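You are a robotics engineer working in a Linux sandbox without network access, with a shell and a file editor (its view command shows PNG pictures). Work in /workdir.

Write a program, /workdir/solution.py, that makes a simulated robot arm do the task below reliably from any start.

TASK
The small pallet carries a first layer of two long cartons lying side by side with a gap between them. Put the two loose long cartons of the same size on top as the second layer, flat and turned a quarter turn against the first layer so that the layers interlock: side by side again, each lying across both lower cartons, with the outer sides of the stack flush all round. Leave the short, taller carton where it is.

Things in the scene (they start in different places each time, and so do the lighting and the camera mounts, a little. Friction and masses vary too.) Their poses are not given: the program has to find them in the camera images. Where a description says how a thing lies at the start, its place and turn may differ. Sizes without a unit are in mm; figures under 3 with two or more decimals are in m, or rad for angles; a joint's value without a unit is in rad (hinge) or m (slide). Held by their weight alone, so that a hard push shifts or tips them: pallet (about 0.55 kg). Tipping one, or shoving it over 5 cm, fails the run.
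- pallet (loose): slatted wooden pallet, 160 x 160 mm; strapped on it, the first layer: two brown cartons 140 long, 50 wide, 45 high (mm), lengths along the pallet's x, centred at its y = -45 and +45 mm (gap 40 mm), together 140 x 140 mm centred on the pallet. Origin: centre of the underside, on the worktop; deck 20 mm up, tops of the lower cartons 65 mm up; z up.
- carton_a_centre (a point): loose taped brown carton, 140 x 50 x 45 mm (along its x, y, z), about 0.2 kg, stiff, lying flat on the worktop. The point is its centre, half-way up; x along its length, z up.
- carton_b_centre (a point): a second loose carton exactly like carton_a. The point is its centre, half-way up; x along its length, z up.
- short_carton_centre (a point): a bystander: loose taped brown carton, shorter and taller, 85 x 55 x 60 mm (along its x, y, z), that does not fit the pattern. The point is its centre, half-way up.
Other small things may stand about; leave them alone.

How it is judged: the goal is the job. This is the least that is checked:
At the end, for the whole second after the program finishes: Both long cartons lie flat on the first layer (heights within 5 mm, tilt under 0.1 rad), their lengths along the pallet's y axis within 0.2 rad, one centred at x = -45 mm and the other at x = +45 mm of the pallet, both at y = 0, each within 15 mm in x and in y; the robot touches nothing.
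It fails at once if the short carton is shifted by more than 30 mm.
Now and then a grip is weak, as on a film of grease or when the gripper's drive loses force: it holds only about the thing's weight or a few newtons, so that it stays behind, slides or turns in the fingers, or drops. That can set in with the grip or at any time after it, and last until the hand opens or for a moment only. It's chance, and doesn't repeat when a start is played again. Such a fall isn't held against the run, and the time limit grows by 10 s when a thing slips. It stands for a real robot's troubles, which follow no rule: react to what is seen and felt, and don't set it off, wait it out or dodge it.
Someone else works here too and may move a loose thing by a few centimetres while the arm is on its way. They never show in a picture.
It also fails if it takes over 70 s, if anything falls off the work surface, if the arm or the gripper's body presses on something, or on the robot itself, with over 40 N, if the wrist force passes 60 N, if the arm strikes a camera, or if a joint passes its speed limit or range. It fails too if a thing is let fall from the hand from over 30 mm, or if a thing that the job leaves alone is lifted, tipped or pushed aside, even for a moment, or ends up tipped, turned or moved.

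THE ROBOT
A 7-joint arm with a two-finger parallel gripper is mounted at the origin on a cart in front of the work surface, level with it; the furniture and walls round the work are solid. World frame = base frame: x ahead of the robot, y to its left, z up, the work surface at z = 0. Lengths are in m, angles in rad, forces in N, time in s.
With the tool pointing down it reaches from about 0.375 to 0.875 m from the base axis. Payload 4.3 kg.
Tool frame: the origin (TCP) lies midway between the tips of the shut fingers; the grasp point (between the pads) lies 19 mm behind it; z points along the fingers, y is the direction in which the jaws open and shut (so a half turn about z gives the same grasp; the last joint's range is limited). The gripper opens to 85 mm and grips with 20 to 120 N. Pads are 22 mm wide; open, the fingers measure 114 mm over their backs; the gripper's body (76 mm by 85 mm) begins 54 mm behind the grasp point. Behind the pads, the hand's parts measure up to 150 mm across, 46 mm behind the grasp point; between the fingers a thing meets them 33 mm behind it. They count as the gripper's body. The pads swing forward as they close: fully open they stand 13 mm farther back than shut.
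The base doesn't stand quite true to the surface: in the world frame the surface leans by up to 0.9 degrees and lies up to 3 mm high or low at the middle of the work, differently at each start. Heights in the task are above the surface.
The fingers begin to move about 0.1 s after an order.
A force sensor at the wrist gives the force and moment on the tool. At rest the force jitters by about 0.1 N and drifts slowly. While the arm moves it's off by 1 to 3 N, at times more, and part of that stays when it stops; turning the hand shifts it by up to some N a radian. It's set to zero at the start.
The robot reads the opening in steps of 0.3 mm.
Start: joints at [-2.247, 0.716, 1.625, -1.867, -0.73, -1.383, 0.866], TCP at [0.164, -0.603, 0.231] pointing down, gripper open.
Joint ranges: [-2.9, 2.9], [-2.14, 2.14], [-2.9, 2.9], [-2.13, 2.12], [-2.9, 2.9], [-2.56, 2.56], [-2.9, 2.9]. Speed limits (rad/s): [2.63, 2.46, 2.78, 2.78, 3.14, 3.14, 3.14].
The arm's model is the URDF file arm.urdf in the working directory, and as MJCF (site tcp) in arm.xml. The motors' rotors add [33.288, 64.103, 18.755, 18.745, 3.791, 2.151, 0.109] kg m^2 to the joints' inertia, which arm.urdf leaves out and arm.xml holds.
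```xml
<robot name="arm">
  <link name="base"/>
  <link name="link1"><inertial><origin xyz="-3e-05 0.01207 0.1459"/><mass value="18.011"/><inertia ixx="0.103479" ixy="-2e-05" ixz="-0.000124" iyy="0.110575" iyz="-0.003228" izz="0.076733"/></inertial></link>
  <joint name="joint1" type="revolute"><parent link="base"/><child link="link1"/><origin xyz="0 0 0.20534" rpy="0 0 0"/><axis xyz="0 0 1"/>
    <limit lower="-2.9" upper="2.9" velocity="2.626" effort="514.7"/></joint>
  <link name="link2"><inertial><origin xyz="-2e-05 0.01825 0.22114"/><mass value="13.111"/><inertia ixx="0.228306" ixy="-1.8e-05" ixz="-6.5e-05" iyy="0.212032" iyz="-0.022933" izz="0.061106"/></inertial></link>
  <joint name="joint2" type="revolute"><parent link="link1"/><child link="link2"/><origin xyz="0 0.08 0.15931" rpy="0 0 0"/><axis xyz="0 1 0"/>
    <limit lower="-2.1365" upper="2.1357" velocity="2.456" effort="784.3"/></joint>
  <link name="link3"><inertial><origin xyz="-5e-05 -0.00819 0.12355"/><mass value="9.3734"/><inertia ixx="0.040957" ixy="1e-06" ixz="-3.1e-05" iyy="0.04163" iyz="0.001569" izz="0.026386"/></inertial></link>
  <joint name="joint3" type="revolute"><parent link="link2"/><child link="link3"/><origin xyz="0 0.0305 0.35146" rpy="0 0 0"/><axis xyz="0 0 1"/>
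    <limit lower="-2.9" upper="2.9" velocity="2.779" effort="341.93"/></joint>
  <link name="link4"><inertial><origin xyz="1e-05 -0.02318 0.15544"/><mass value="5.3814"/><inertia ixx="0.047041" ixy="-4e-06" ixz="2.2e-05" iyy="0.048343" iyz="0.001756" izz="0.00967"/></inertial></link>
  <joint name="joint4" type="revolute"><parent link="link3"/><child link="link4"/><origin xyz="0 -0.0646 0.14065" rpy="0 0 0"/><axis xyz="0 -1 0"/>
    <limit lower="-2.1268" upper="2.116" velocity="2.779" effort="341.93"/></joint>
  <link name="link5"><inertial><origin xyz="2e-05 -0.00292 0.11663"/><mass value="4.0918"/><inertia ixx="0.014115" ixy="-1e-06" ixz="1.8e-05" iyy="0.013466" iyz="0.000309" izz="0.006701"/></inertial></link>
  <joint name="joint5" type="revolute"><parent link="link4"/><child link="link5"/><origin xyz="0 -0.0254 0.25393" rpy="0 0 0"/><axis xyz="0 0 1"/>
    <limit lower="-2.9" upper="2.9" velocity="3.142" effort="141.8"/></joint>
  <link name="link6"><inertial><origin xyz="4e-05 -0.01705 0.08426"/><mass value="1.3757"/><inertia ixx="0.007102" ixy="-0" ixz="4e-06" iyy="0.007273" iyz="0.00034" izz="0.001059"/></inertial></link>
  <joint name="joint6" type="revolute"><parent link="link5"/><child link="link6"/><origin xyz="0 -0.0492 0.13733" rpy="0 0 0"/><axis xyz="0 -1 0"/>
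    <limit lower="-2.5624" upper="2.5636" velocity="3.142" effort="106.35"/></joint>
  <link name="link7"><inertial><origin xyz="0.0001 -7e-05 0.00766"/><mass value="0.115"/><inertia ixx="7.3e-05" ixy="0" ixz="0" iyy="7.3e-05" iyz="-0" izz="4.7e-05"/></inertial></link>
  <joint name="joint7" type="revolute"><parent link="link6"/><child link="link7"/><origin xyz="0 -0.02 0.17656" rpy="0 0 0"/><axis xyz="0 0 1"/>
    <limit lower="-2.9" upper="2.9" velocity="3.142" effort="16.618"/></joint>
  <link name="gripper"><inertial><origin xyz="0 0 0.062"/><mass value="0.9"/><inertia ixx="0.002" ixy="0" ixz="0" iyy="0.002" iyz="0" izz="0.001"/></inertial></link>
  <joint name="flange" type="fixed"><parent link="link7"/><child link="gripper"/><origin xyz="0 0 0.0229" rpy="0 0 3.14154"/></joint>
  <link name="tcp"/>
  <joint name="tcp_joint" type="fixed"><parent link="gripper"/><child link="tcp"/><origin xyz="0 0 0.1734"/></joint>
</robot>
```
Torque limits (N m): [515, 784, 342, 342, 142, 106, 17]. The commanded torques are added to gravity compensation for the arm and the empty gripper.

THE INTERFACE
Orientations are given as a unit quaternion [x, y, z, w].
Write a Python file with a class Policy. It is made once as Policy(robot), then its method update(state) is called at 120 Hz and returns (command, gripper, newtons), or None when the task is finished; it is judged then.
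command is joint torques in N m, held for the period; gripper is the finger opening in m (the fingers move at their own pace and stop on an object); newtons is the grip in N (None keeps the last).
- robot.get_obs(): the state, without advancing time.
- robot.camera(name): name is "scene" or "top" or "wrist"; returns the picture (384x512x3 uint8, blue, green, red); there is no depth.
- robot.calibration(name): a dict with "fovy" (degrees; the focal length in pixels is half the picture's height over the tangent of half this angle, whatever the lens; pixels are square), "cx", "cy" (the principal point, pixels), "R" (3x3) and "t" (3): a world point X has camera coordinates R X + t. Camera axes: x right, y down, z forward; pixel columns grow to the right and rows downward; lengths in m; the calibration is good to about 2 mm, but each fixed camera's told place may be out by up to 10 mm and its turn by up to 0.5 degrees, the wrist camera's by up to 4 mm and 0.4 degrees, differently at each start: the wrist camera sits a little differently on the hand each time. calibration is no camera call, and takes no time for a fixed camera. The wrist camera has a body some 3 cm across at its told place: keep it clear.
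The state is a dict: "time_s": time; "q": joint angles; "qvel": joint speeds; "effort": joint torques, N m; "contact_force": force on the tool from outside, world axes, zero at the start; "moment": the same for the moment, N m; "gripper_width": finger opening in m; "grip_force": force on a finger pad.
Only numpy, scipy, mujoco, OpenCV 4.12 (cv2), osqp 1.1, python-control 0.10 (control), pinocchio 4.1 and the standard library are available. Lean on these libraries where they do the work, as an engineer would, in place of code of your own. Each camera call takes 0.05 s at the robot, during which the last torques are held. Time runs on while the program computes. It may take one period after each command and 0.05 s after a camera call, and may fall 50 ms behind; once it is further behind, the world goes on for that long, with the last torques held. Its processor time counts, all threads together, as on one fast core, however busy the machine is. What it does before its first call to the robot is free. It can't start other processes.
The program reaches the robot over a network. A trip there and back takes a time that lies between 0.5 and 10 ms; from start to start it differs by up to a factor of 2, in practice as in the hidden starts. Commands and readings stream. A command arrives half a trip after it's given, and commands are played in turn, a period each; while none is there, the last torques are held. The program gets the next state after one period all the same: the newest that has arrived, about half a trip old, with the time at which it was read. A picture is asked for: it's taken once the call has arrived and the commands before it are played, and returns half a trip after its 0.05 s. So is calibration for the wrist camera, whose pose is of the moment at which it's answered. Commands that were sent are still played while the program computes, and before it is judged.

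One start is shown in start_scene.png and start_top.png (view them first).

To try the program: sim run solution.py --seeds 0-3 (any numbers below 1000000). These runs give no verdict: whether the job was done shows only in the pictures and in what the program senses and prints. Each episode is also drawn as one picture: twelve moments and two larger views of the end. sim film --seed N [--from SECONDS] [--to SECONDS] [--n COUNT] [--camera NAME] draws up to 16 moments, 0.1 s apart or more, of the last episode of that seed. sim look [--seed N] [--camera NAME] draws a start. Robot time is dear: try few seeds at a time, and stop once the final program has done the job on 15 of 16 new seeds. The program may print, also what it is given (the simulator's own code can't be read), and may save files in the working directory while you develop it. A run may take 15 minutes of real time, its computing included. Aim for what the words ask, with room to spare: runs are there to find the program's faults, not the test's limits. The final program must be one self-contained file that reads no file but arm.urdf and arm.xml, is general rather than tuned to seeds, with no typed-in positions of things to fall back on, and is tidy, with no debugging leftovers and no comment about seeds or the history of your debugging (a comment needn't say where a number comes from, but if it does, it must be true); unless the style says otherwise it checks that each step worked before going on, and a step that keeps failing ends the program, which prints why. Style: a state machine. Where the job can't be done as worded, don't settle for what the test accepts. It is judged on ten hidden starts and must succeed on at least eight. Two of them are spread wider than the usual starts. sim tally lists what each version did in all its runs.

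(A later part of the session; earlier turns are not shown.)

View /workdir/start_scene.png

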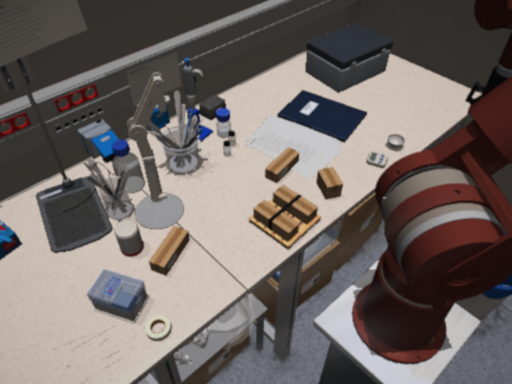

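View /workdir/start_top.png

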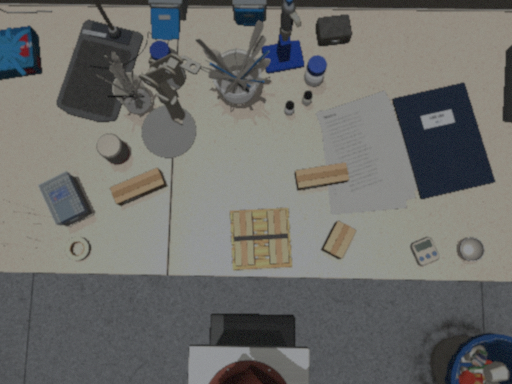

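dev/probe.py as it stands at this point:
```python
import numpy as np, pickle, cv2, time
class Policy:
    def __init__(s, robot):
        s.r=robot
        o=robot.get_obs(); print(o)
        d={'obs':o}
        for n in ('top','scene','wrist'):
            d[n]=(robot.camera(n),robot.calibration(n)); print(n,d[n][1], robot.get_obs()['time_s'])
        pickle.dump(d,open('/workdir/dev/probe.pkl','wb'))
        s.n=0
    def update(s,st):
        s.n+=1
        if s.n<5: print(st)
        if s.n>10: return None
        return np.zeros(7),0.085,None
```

```bash
cd /workdir; cat > dev/p1_head.py <<'E'
"""Stacks two long cartons crosswise on the first layer of a pallet.

The top camera finds the things roughly; the wrist camera then fits box models to their edges
before every grasp, before every set-down and after it. Policy is the state machine, Arm plans
and tracks the motions, View and locate() do the seeing. Poses are 4x4 matrices, in m and rad.
"""
import itertools
from collections import Counter, namedtuple
from enum import Enum, auto

import cv2
import mujoco
import numpy as np
from scipy.interpolate import CubicSpline
from scipy.spatial.transform import Rotation

cv2.setNumThreads(1)

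PERIOD = 1 / 120
LENGTH, WIDTH, HEIGHT = 0.140, 0.050, 0.045
DECK, LAYER_TOP, SLOT_OFFSET = 0.020, 0.065, 0.045
TAPE_WIDTH, STRAP_WIDTH = 0.017, 0.012


# ---------------------------------------------------------------- geometry

def pose(x=0.0, y=0.0, z=0.0, roll=0.0, pitch=0.0, yaw=0.0):
    """A pose, or a stack of poses if arrays are given."""
    values = np.stack(np.broadcast_arrays(x, y, z, roll, pitch, yaw), axis=-1).astype(float)
    result = np.zeros(values.shape[:-1] + (4, 4))
    result[..., :3, :3] = Rotation.from_euler("xyz", values[..., 3:]).as_matrix()
    result[..., :3, 3] = values[..., :3]
    result[..., 3, 3] = 1
    return result


def pose_grid(**axes):
    """The poses for all combinations of the given coordinate values."""
    mesh = np.meshgrid(*axes.values())
    return pose(**{name: values.ravel() for name, values in zip(axes, mesh)})


def span(reach, step):
    """Values from -reach to +reach, zero among them."""
    count = round(reach / step)
    return np.arange(-count, count + 1) * step


def transform(frame, points):
    return points @ frame[:3, :3].T + frame[:3, 3]


def yaw_of(frame):
    return np.arctan2(frame[1, 0], frame[0, 0])


def tilt_of(frame):
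    return np.arccos(np.clip(frame[2, 2], -1, 1))


def wrap(angle, period=2 * np.pi):
    return (angle + period / 2) % period - period / 2


def distance(a, b):
    """Horizontal distance between two poses."""
    return np.linalg.norm(a[:2, 3] - b[:2, 3])


def raised(frame, rise):
    return pose(z=rise) @ frame


def at_height(frame, z):
    return raised(frame, z - frame[2, 3])


class Box(namedtuple("Box", "centre size")):
    """A box along the axes of the frame that it is given in."""

    def corners(self):
        signs = np.array(list(itertools.product((-0.5, 0.5), repeat=3)))
        return self.centre + signs * self.size

    def edges(self):
        corners = self.corners()
        return [(corners[i], corners[i | bit]) for bit in (1, 2, 4) for i in range(8) if not i & bit]

    def gap(self, points):
        """Signed distance of points from the surface."""
        beyond = np.abs(points - self.centre) - np.divide(self.size, 2)
        return np.linalg.norm(np.maximum(beyond, 0), axis=-1) + np.minimum(beyond.max(axis=-1), 0)

    def hides(self, eye, points):
        """Which points lie behind the box, seen from the eye."""
        half = np.divide(self.size, 2) - 0.0004
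        rays = points - eye + 1e-9
        a, b = (self.centre - half - eye) / rays, (self.centre + half - eye) / rays
        enter, leave = np.minimum(a, b).max(axis=1), np.maximum(a, b).min(axis=1)
        return (enter < leave) & (enter < 1)


def sample_lines(lines, spacing):
    """Points along line segments, and the direction at each."""
    points, directions = [], []
    for start, end in np.array(lines):
        length = np.linalg.norm(end - start)
        count = max(1, round(length / spacing))
        points += [start + (end - start) * (i + 0.5) / count for i in range(count)]
        directions += [(end - start) / length] * count
    return np.array(points), np.array(directions)


class Shape:
    """Boxes with stripes on top, sampled for matching against pictures."""

    def __init__(self, boxes, stripes, brown_lines):
        self.boxes = boxes
        self.corners = np.vstack([box.corners() for box in boxes])
        self.top = self.corners[:, 2].max()
        lines = [edge for box in boxes for edge in box.edges()] + stripes
        self.points, self.directions = sample_lines(lines, 0.005)
        self.striped = np.arange(len(self.points)) >= len(self.points) - len(sample_lines(stripes, 0.005)[0])
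        on_top = [line for line in lines if min(line[0][2], line[1][2]) > self.top - 1e-6]
        self.top_points, self.top_directions = sample_lines(on_top, 0.014)
        self.brown_points = sample_lines(brown_lines, 0.02)[0]

    def gap(self, frame, points):
        local = transform(np.linalg.inv(frame), points)
        return np.min([box.gap(local) for box in self.boxes], axis=0)


def lines_along_x(length, ys, z):
    return [((-length / 2, y, z), (length / 2, y, z)) for y in ys]


def carton_shape(length, width, height):
    tape = lines_along_x(length, (-TAPE_WIDTH / 2, TAPE_WIDTH / 2), height / 2)
    brown = lines_along_x(length, (-0.35 * width, 0, 0.35 * width), height / 2)
    return Shape([Box((0, 0, 0), (length, width, height))], tape, brown)


def pallet_shape():
    rows = np.array([-SLOT_OFFSET, SLOT_OFFSET])
    boxes = [Box((0, 0, DECK / 2), (0.160, 0.160, DECK))]
    boxes += [Box((0, y, DECK + HEIGHT / 2), (LENGTH, WIDTH, HEIGHT)) for y in rows]
    tape = lines_along_x(LENGTH, np.r_[rows - TAPE_WIDTH / 2, rows + TAPE_WIDTH / 2], LAYER_TOP)
    strap = [((x, -LENGTH / 2, LAYER_TOP), (x, LENGTH / 2, LAYER_TOP))
             for x in (-STRAP_WIDTH / 2, STRAP_WIDTH / 2)]
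    brown = lines_along_x(LENGTH, np.r_[rows - 0.35 * WIDTH, rows + 0.35 * WIDTH], LAYER_TOP)
    return Shape(boxes, tape + strap, brown)


def hand_boxes(opening):
    """Fingers, linkages and body of the gripper in the tool frame."""
    boxes = [Box((0, 0, -0.11), (0.076, 0.085, 0.074))]
    for side in (-1, 1):
        boxes.append(Box((0, side * (opening / 2 + 0.007), -0.03), (0.024, 0.015, 0.056)))
        boxes.append(Box((0, side * 0.048, -0.08), (0.036, 0.054, 0.05)))
    return boxes


CARTON = carton_shape(LENGTH, WIDTH, HEIGHT)
SHORT_CARTON = carton_shape(0.085, 0.055, 0.060)
PALLET = pallet_shape()


E
cat > dev/p2_vision.py <<'E'
# ---------------------------------------------------------------- vision

EDGE_CONTRAST = 0.10        # a step in log colour that counts as a full edge
BROWN_MARGIN = 0.22         # by how much cardboard exceeds the worktop in log(red / blue)

# How far a fit may stray from its first guess: x, y, z, roll, pitch, yaw of the thing.
ON_SURFACE = np.array([0.05, 0.05, 0.0005, 0.002, 0.002, 0.5])
LYING = np.array([0.05, 0.05, 0.005, 0.004, 0.004, 0.5])
IN_FINGERS = np.array([0.05, 0.005, 0.02, 0.004, 0.3, 0.02])
ANY_POSE = np.array([0.05, 0.05, 0.03, 0.3, 0.3, 0.5])

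Fit = namedtuple("Fit", "pose support seen")


def lookup(image, pixels):
    """Bilinear samples of an image at a 2-D array of pixels; zero outside."""
    return cv2.remap(image, np.ascontiguousarray(pixels, np.float32), None, cv2.INTER_LINEAR)


class View:
    """One picture with its camera: edge gradients, brownness and what is hidden in it."""

    def __init__(self, picture, calibration, camera=None):
        self.camera = camera_pose(calibration) if camera is None else camera
        self.focal = picture.shape[0] / 2 / np.tan(np.radians(calibration["fovy"]) / 2)
        self.centre = np.array([calibration["cx"], calibration["cy"]])
        self.to_camera = np.linalg.inv(self.camera)
        blue, green, red = cv2.split(cv2.log(picture.astype(np.float32) + 6))
        self.channels = cv2.merge([(blue + green + red) / 3, red - blue])
        self.gradient = self.edge_steps(0.9)
        redness = cv2.GaussianBlur(red - blue, (0, 0), 1.0)
        worktop = np.percentile(redness[::4, ::4][green[::4, ::4] > np.log(60)], 25)
        self.brown = np.clip(0.5 + (redness - worktop - BROWN_MARGIN) / 0.15, 0, 1).astype(np.float32)
        self.clear = np.ones(red.shape, np.float32)

    def edge_steps(self, blur):
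        """Gradients of brightness and redness, scaled to the height of a step edge."""
        smooth = cv2.GaussianBlur(self.channels, (0, 0), blur)
        scale = np.sqrt(2 * np.pi * (blur ** 2 + 0.6)) / 8
        return np.dstack([cv2.Sobel(smooth, -1, 1, 0, scale=scale), cv2.Sobel(smooth, -1, 0, 1, scale=scale)])

    def pixels(self, local):
        return local[..., :2] * (self.focal / np.maximum(local[..., 2:], 0.01)) + self.centre

    def project(self, frames, points):
        """Pixels of a thing's points, for one pose or a stack of poses."""
        frames = (self.to_camera @ frames).astype(np.float32)
        local = points.astype(np.float32) @ frames[..., :3, :3].swapaxes(-1, -2) + frames[..., None, :3, 3]
        return self.pixels(local)

    def on_plane(self, pixels, z):
        """World points at height z behind the pixels."""
        rays = np.c_[(pixels - self.centre) / self.focal, np.ones(len(pixels))] @ self.camera[:3, :3].T
        return self.camera[:3, 3] + rays * (z - self.camera[2, 3]) / rays[:, 2:]

    def without(self, *things, margin=0.002):
        """A copy of the view in which the things, each (pose, boxes), are ignored."""
        view = copy.copy(self)
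        view.clear = self.clear.copy()
        for frame, boxes in things:
            for box in boxes:
                corners = Box(box.centre, np.add(box.size, 2 * margin)).corners()
                hull = cv2.convexHull(self.project(frame, corners).round().astype(np.int32))
                cv2.fillConvexPoly(view.clear, hull, 0)
        return view

    def rate_guesses(self, shape, guesses, step):
        """How well the top of the shape matches at each of many poses, good to about one step."""
        depth = np.linalg.norm(guesses[len(guesses) // 2, :3, 3] - self.camera[:3, 3]) - shape.top
        gradient = self.edge_steps(max(0.9, 0.4 * step * self.focal / depth))
        ratings = []
        for frames in np.array_split(guesses, 1 + len(guesses) // 1000):
            pixels = self.project(frames, shape.top_points)
            along = self.project(frames, shape.top_points + 0.002 * shape.top_directions) - pixels
            along /= np.hypot(along[..., :1], along[..., 1:]) + 1e-9
            edge = np.minimum(edge_strength(lookup(gradient, pixels), along) / EDGE_CONTRAST, 1)
            inside = self.project(frames, shape.brown_points)
            ratings.append(((edge - 0.3) * lookup(self.clear, pixels)).mean(axis=1)
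                           + ((lookup(self.brown, inside) - 0.8) * lookup(self.clear, inside)).mean(axis=1))
        return np.concatenate(ratings)

    def match_edges(self, shape, frame, reach):
        """For the shape's visible edge points: offset in pixels to the nearest edge of the picture,
        its strength from 0 to 1, and the offset's Jacobian for a twist in the shape's frame."""
        eye = transform(np.linalg.inv(frame), self.camera[:3, 3])
        visible = lookup(self.clear, self.project(frame, shape.points)[None])[0] > 0.99
        for box in shape.boxes:
            visible &= ~box.hides(eye, shape.points)
        if not visible.any():
            return np.zeros(0), np.zeros(0), np.zeros((0, 6))
        points = shape.points[visible]
        relative = self.to_camera @ frame
        local = transform(relative, points)
        pixels = self.pixels(local)
        along = self.project(frame, points + 0.002 * shape.directions[visible]) - pixels
        along /= np.linalg.norm(along, axis=1, keepdims=True) + 1e-9
        normal = along @ [[0, 1], [-1, 0]]

        steps = span(reach + 1, 0.5)
        probes = pixels[:, None] + steps[:, None] * normal[:, None]
        strength = edge_strength(lookup(self.gradient, probes), along[:, None]) * lookup(self.clear, probes)
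        middle = strength[:, 1:-1]
        peaks = np.minimum(middle / EDGE_CONTRAST, 1) * (middle >= strength[:, :-2]) * (middle > strength[:, 2:])
        best = (peaks * np.exp(-0.5 * (steps[1:-1] / reach) ** 2)).argmax(axis=1)

        slope = np.c_[normal, -(normal * local[:, :2]).sum(axis=1) / local[:, 2]] * self.focal / local[:, 2:]
        slope = slope @ relative[:3, :3]
        return steps[1:-1][best], peaks[np.arange(len(best)), best], np.c_[slope, np.cross(points, slope)]

    def brown_share(self, shape, frame):
        pixels = self.project(frame, shape.brown_points)[None]
        clear = lookup(self.clear, pixels)
        return (lookup(self.brown, pixels) * clear).sum() / max(clear.sum(), 1)


def camera_pose(calibration):
    to_camera = np.eye(4)
    to_camera[:3, :3], to_camera[:3, 3] = calibration["R"], calibration["t"]
    return np.linalg.inv(to_camera)


def edge_strength(gradient, along):
    """Colour step across a line of the given direction, less the step along it."""
    gx, gy, ux, uy = gradient[..., :2], gradient[..., 2:], along[..., :1], along[..., 1:]
    excess = np.abs(gy * ux - gx * uy) - np.abs(gx * ux + gy * uy)
    return np.maximum(np.maximum(excess[..., 0], excess[..., 1]), 0)


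def refine(shape, frame, views, freedom):
    """Pulls the shape's edges onto the pictures' edges by robust Gauss-Newton steps."""
    def match(reach):
        return map(np.concatenate, zip(*(view.match_edges(shape, frame, reach) for view in views)))

    stiffness = np.diag(1 / freedom ** 2)
    strayed = np.zeros(6)
    for reach in (8, 6, 4, 3, 2):
        offset, strength, jacobian = match(reach)
        twist = np.zeros(6)
        for _ in range(4):
            weight = 0.1 * strength / (1 + ((offset - jacobian @ twist) / (0.4 * reach)) ** 2)
            weighted = jacobian.T * weight
            twist = np.linalg.solve(weighted @ jacobian + stiffness, weighted @ offset - stiffness @ strayed)
        strayed += twist
        frame = frame @ pose(*twist)
    offset, strength, _ = match(2)
    edges = (strength * np.exp(-0.5 * (offset / 1.5) ** 2)).sum() / max(len(offset), 1)
    return Fit(frame, edges * np.mean([view.brown_share(shape, frame) for view in views]), len(offset))


def locate(shape, guesses, views, freedom, step=0.004, tries=3):
    """The best fit of the shape, starting from the most promising distinct guesses."""
    ratings = sum(view.rate_guesses(shape, guesses, step) for view in views)
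    fits = []
    for _ in range(tries):
        guess = guesses[ratings.argmax()]
        fits.append(refine(shape, guess, views, freedom))
        apart = np.linalg.norm((guesses - guess)[:, :3] @ [0.07, 0.025, 0, 1], axis=1)
        ratings[apart < 2 * step] = -np.inf
    return max(fits, key=lambda fit: (fit.support - 0.3) * fit.seen)


def survey_guesses(view, z):
    """Level poses at height z, of any yaw, wherever the view shows cardboard within reach."""
    rows, columns = np.nonzero((cv2.blur(view.brown * view.clear, (9, 9)) > 0.55)[::3, ::3])
    spots = view.on_plane(3.0 * np.c_[columns, rows], z)
    spots = spots[(np.abs(np.hypot(spots[:, 0], spots[:, 1]) - 0.62) < 0.3) & (spots[:, 0] > 0.25)]
    yaws = np.arange(0, np.pi, 0.1)
    return np.repeat(spots, len(yaws), axis=0), np.tile(yaws, len(spots))


def survey(view, shape, z):
    """The best fit of a shape lying with its origin at height z, anywhere in the view."""
    spots, yaws = survey_guesses(view, z + shape.top)
    if not len(spots):
        return Fit(None, 0, 0)
    return locate(shape, pose(spots[:, 0], spots[:, 1], z, yaw=yaws), [view], ON_SURFACE, step=0.008, tries=5)


E
sed -i 's/^import itertools/import copy\nimport itertools/' dev/p1_head.py
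cat > dev/vt.py <<'E'
import pickle,glob,time
exec(open('dev/p1_head.py').read());exec(open('dev/p2_vision.py').read())
np.set_printoptions(precision=4,suppress=True,linewidth=190)
def draw(im,view,shape,T,s=1,col=(0,255,0)):
    eye=transform(np.linalg.inv(T),view.camera[:3,3]);px=view.project(T,shape.points);vis=lookup(view.clear,px[None])[0]>.99
    for b in shape.boxes:vis&=~b.hides(eye,shape.points)
    for p in px[vis]:cv2.circle(im,tuple((((p+.5)*s-.5)*16).astype(int)),10,col,-1,cv2.LINE_AA,4)
def desc(f):
    return f'{f.pose[:3,3]*1000} {Rotation.from_matrix(f.pose[:3,:3]).as_euler("xyz")} sup {f.support:.2f} n {f.seen}'
def surv(v):
    out=[]
    for sh,z in ((PALLET,0),(CARTON,.0225),(CARTON,.0225),(SHORT_CARTON,.03)):
        f=survey(v,sh,z);out.append((sh,f));v=v.without((f.pose,sh.boxes))
    return out
def sheet(I,n,f):
    I=I+[0*I[0]]*(-len(I)%n);cv2.imwrite(f,np.vstack([np.hstack(I[i:i+n]) for i in range(0,len(I),n)]))
E
cat > dev/t1.py <<'E'
exec(open('dev/vt.py').read())
cal=pickle.load(open('dev/probe.pkl','rb'))['top'][1];I=[]
for i in range(48):
    im=cv2.imread(f'dev/tops/{i}.png');t=time.time();v=View(im,cal);o=surv(v);print(i,[round(f.support,2) for _,f in o],round(time.time()-t,2))
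    for (sh,f),c in zip(o,((0,255,0),(255,0,0),(255,0,0),(0,0,255))):draw(im,v,sh,f.pose,col=c)
    I.append(im[100:280,90:410])
sheet(I,6,'/tmp/m.png')
I=[]
for fn in sorted(glob.glob('dev/col_*.pkl')):
    log,pics,ob=pickle.load(open(fn,'rb'));o=surv(View(pics[0]['im'],pics[0]['cal']))
    for _,f in o:print('top',desc(f))
    for p in pics[3:]:
        if p['name']!='wrist' or p['tag'][0]=='w':continue
        sh,f=min(o,key=lambda k:distance(k[1].pose,p['T']));t=time.time()
        v=View(p['im'],p['cal']).without((p['T'],hand_boxes(.085)),margin=.005)
        g=locate(sh,f.pose@pose_grid(x=span(.05,.005),y=span(.05,.005),yaw=span(.4,.08)),[v],LYING,.005);print(p['tag'],desc(g),round(time.time()-t,2))
        im=p['im'].copy();im[v.clear<1,0]=120;draw(im,v,sh,g.pose);I.append(im)
sheet(I[:12],3,'/tmp/m2.png')
E
python dev/t1.py
```

View /tmp/m.png

View /tmp/m2.png

```text
0 [np.float64(0.68), np.float64(0.89), np.float64(0.81), np.float64(0.92)] 1.44
1 [np.float64(0.67), np.float64(0.89), np.float64(0.83), np.float64(0.86)] 1.44
2 [np.float64(0.7), np.float64(0.87), np.float64(0.9), np.float64(0.85)] 1.06
3 [np.float64(0.63), np.float64(0.91), np.float64(0.88), np.float64(0.85)] 1.21
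4 [np.float64(0.71), np.float64(0.93), np.float64(0.92), np.float64(0.88)] 1.31
5 [np.float64(0.72), np.float64(0.88), np.float64(0.88), np.float64(0.87)] 1.4
6 [np.float64(0.62), np.float64(0.85), np.float64(0.8), np.float64(0.88)] 1.17
7 [np.float64(0.69), np.float64(0.93), np.float64(0.9), np.float64(0.92)] 1.26
8 [np.float64(0.76), np.float64(0.91), np.float64(0.86), np.float64(0.92)] 2.49
9 [np.float64(0.69), np.float64(0.92), np.float64(0.91), np.float64(0.89)] 1.24
10 [np.float64(0.69), np.float64(0.86), np.float64(0.83), np.float64(0.86)] 1.12
11 [np.float64(0.74), np.float64(0.94), np.float64(0.89), np.float64(0.93)] 1.3
12 [np.float64(0.66), np.float64(0.87), np.float64(0.86), np.float64(0.88)] 1.3
13 [np.float64(0.7), np.float64(0.93), np.float64(0.86), np.float64(0.87)] 1.21
14 [np.float64(0.71), np.float64(0.88), np.float64(0.92), np.float64(0.9)] 1.28
15 [np.float64(0.7), np.float64(0.92), np.float64(0.76), np.float64(0.93)] 1.06
16 [np.float64(0.68), np.float64(0.88), np.float64(0.84), np.float64(0.87)] 1.12
17 [np.float64(0.7), np.float64(0.91), np.float64(0.89), np.float64(0.86)] 1.38
18 [np.float64(0.67), np.float64(0.88), np.float64(0.9), np.float64(0.84)] 1.1
19 [np.float64(0.7), np.float64(0.88), np.float64(0.9), np.float64(0.9)] 1.17
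20 [np.float64(0.66), np.float64(0.82), np.float64(0.82), np.float64(0.86)] 1.16
21 [np.float64(0.68), np.float64(0.84), np.float64(0.84), np.float64(0.86)] 1.1
22 [np.float64(0.69), np.float64(0.87), np.float64(0.87), np.float64(0.87)] 1.41
23 [np.float64(0.7), np.float64(0.93), np.float64(0.87), np.float64(0.89)] 1.17
24 [np.float64(0.61), np.float64(0.91), np.float64(0.9), np.float64(0.88)] 1.25
25 [np.float64(0.67), np.float64(0.88), np.float64(0.89), np.float64(0.86)] 1.2
26 [np.float64(0.66), np.float64(0.9), np.float64(0.9), np.float64(0.85)] 1.28
27 [np.float64(0.67), np.float64(0.88), np.float64(0.86), np.float64(0.84)] 1.27
28 [np.float64(0.71), np.float64(0.9), np.float64(0.87), np.float64(0.89)] 1.27
29 [np.float64(0.68), np.float64(0.91), np.float64(0.84), np.float64(0.89)] 1.23
30 [np.float64(0.67), np.float64(0.87), np.float64(0.91), np.float64(0.85)] 1.2
31 [np.float64(0.68), np.float64(0.9), np.float64(0.85), np.float64(0.9)] 1.24
32 [np.float64(0.68), np.float64(0.9), np.float64(0.89), np.float64(0.88)] 1.13
33 [np.float64(0.69), np.float64(0.87), np.float64(0.92), np.float64(0.86)] 1.15
34 [np.float64(0.71), np.float64(0.93), np.float64(0.84), np.float64(0.89)] 1.28
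35 [np.float64(0.72), np.float64(0.92), np.float64(0.85), np.float64(0.88)] 1.29
36 [np.float64(0.73), np.float64(0.9), np.float64(0.89), np.float64(0.86)] 1.78
37 [np.float64(0.68), np.float64(0.89), np.float64(0.87), np.float64(0.87)] 1.3
38 [np.float64(0.74), np.float64(0.92), np.float64(0.91), np.float64(0.89)] 1.32
39 [np.float64(0.7), np.float64(0.9), np.float64(0.85), np.float64(0.89)] 1.41
40 [np.float64(0.69), np.float64(0.9), np.float64(0.87), np.float64(0.9)] 1.29
41 [np.float64(0.66), np.float64(0.9), np.float64(0.89), np.float64(0.9)] 1.1
42 [np.float64(0.73), np.float64(0.91), np.float64(0.85), np.float64(0.88)] 1.23
43 [np.float64(0.71), np.float64(0.92), np.float64(0.88), np.float64(0.91)] 1.91
44 [np.float64(0.69), np.float64(0.89), np.float64(0.88), np.float64(0.89)] 1.29
45 [np.float64(0.67), np.float64(0.9), np.float64(0.9), np.float64(0.89)] 1.19
46 [np.float64(0.67), np.float64(0.91), np.float64(0.89), np.float64(0.92)] 1.34
47 [np.float64(0.71), np.float64(0.91), np.float64(0.87), np.float64(0.92)] 1.28
top [495.577    6.8717   0.0132] [-0.     -0.0001  2.3668] sup 0.68 n 658
top [ 482.0139 -227.3811   22.4999] [0.     0.     1.1783] sup 0.89 n 198
top [539.5741 361.8311  22.501 ] [-0.      0.      0.3873] sup 0.81 n 197
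top [ 666.7611 -286.9304   29.9993] [-0.      0.      2.4947] sup 0.92 n 155
1_0.16 [528.9475 357.042   24.7908] [0.0001 0.0001 0.4005] sup 0.93 n 114 0.13
1_0.075 [529.2661 356.7961  26.2941] [0.0001 0.0001 0.3977] sup 0.90 n 82 0.14
0_0.2 [487.5189   3.4515   3.7314] [ 0.0003 -0.0014  2.3716] sup 0.71 n 432 0.23
0_0.14 [488.0282   3.2014   2.7181] [ 0.     -0.0013  2.3713] sup 0.70 n 326 0.25
2_0.16 [ 477.1718 -225.7944   21.4748] [ 0.0002 -0.0004  1.1901] sup 0.90 n 126 0.13
2_0.075 [ 476.7095 -225.6378   21.6126] [ 0.0002 -0.0003  1.1912] sup 0.87 n 97 0.12
top [560.1868  67.5072  -0.0024] [0.     0.0001 2.5193] sup 0.71 n 657
top [ 622.2832 -210.4615   22.4987] [ 0.     -0.      2.4224] sup 0.93 n 201
top [585.5183 345.4322  22.4997] [-0.      0.      1.9633] sup 0.93 n 197
top [ 453.3586 -327.8435   30.0001] [-0.     -0.      0.0866] sup 0.92 n 155
1_0.16 [583.3105 351.2596  22.5122] [-0.0001  0.0002  1.9683] sup 0.95 n 130 0.11
1_0.075 [583.0966 351.4131  23.1742] [-0.0001  0.0005  1.9707] sup 0.90 n 98 0.11
0_0.2 [555.3525  73.3918   5.0483] [0.0003 0.0013 2.5222] sup 0.69 n 455 0.22
0_0.14 [564.2542  67.0575   3.7141] [ 0.0001 -0.0009  2.5218] sup 0.62 n 366 0.21
2_0.16 [ 640.5448 -185.1924   24.9625] [-0.0001  0.0003  2.429 ] sup 0.93 n 120 0.09
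2_0.075 [ 641.3211 -185.0127   22.7068] [-0.      0.      2.4333] sup 0.92 n 92 0.11
top [558.5213 -28.7988  -0.0159] [ 0.0001 -0.0001  2.4621] sup 0.69 n 658
top [ 584.2893 -209.5704   22.4946] [-0.     -0.      0.2937] sup 0.93 n 198
top [513.7288 352.3726  22.4966] [-0.     -0.      0.7224] sup 0.90 n 198
top [ 418.0231 -292.167    29.9972] [ 0.0001 -0.      2.8066] sup 0.86 n 155
1_0.16 [519.3667 351.2263  21.4734] [-0.0001  0.0004  0.7301] sup 0.91 n 126 0.12
1_0.075 [519.4312 350.8294  20.0643] [-0.0002 -0.      0.7342] sup 0.88 n 98 0.12
0_0.2 [572.6615 -37.0779  -0.547 ] [ 0.0012 -0.0001  2.4779] sup 0.62 n 463 0.21
0_0.14 [575.8721 -39.7403  -0.9247] [ 0.0005 -0.0001  2.4762] sup 0.56 n 364 0.24
2_0.16 [ 595.1974 -213.0906   21.501 ] [0.0002 0.0002 0.2976] sup 0.88 n 157 0.13
2_0.075 [ 595.4727 -213.31     20.3305] [-0.      0.0003  0.2977] sup 0.84 n 121 0.12
```

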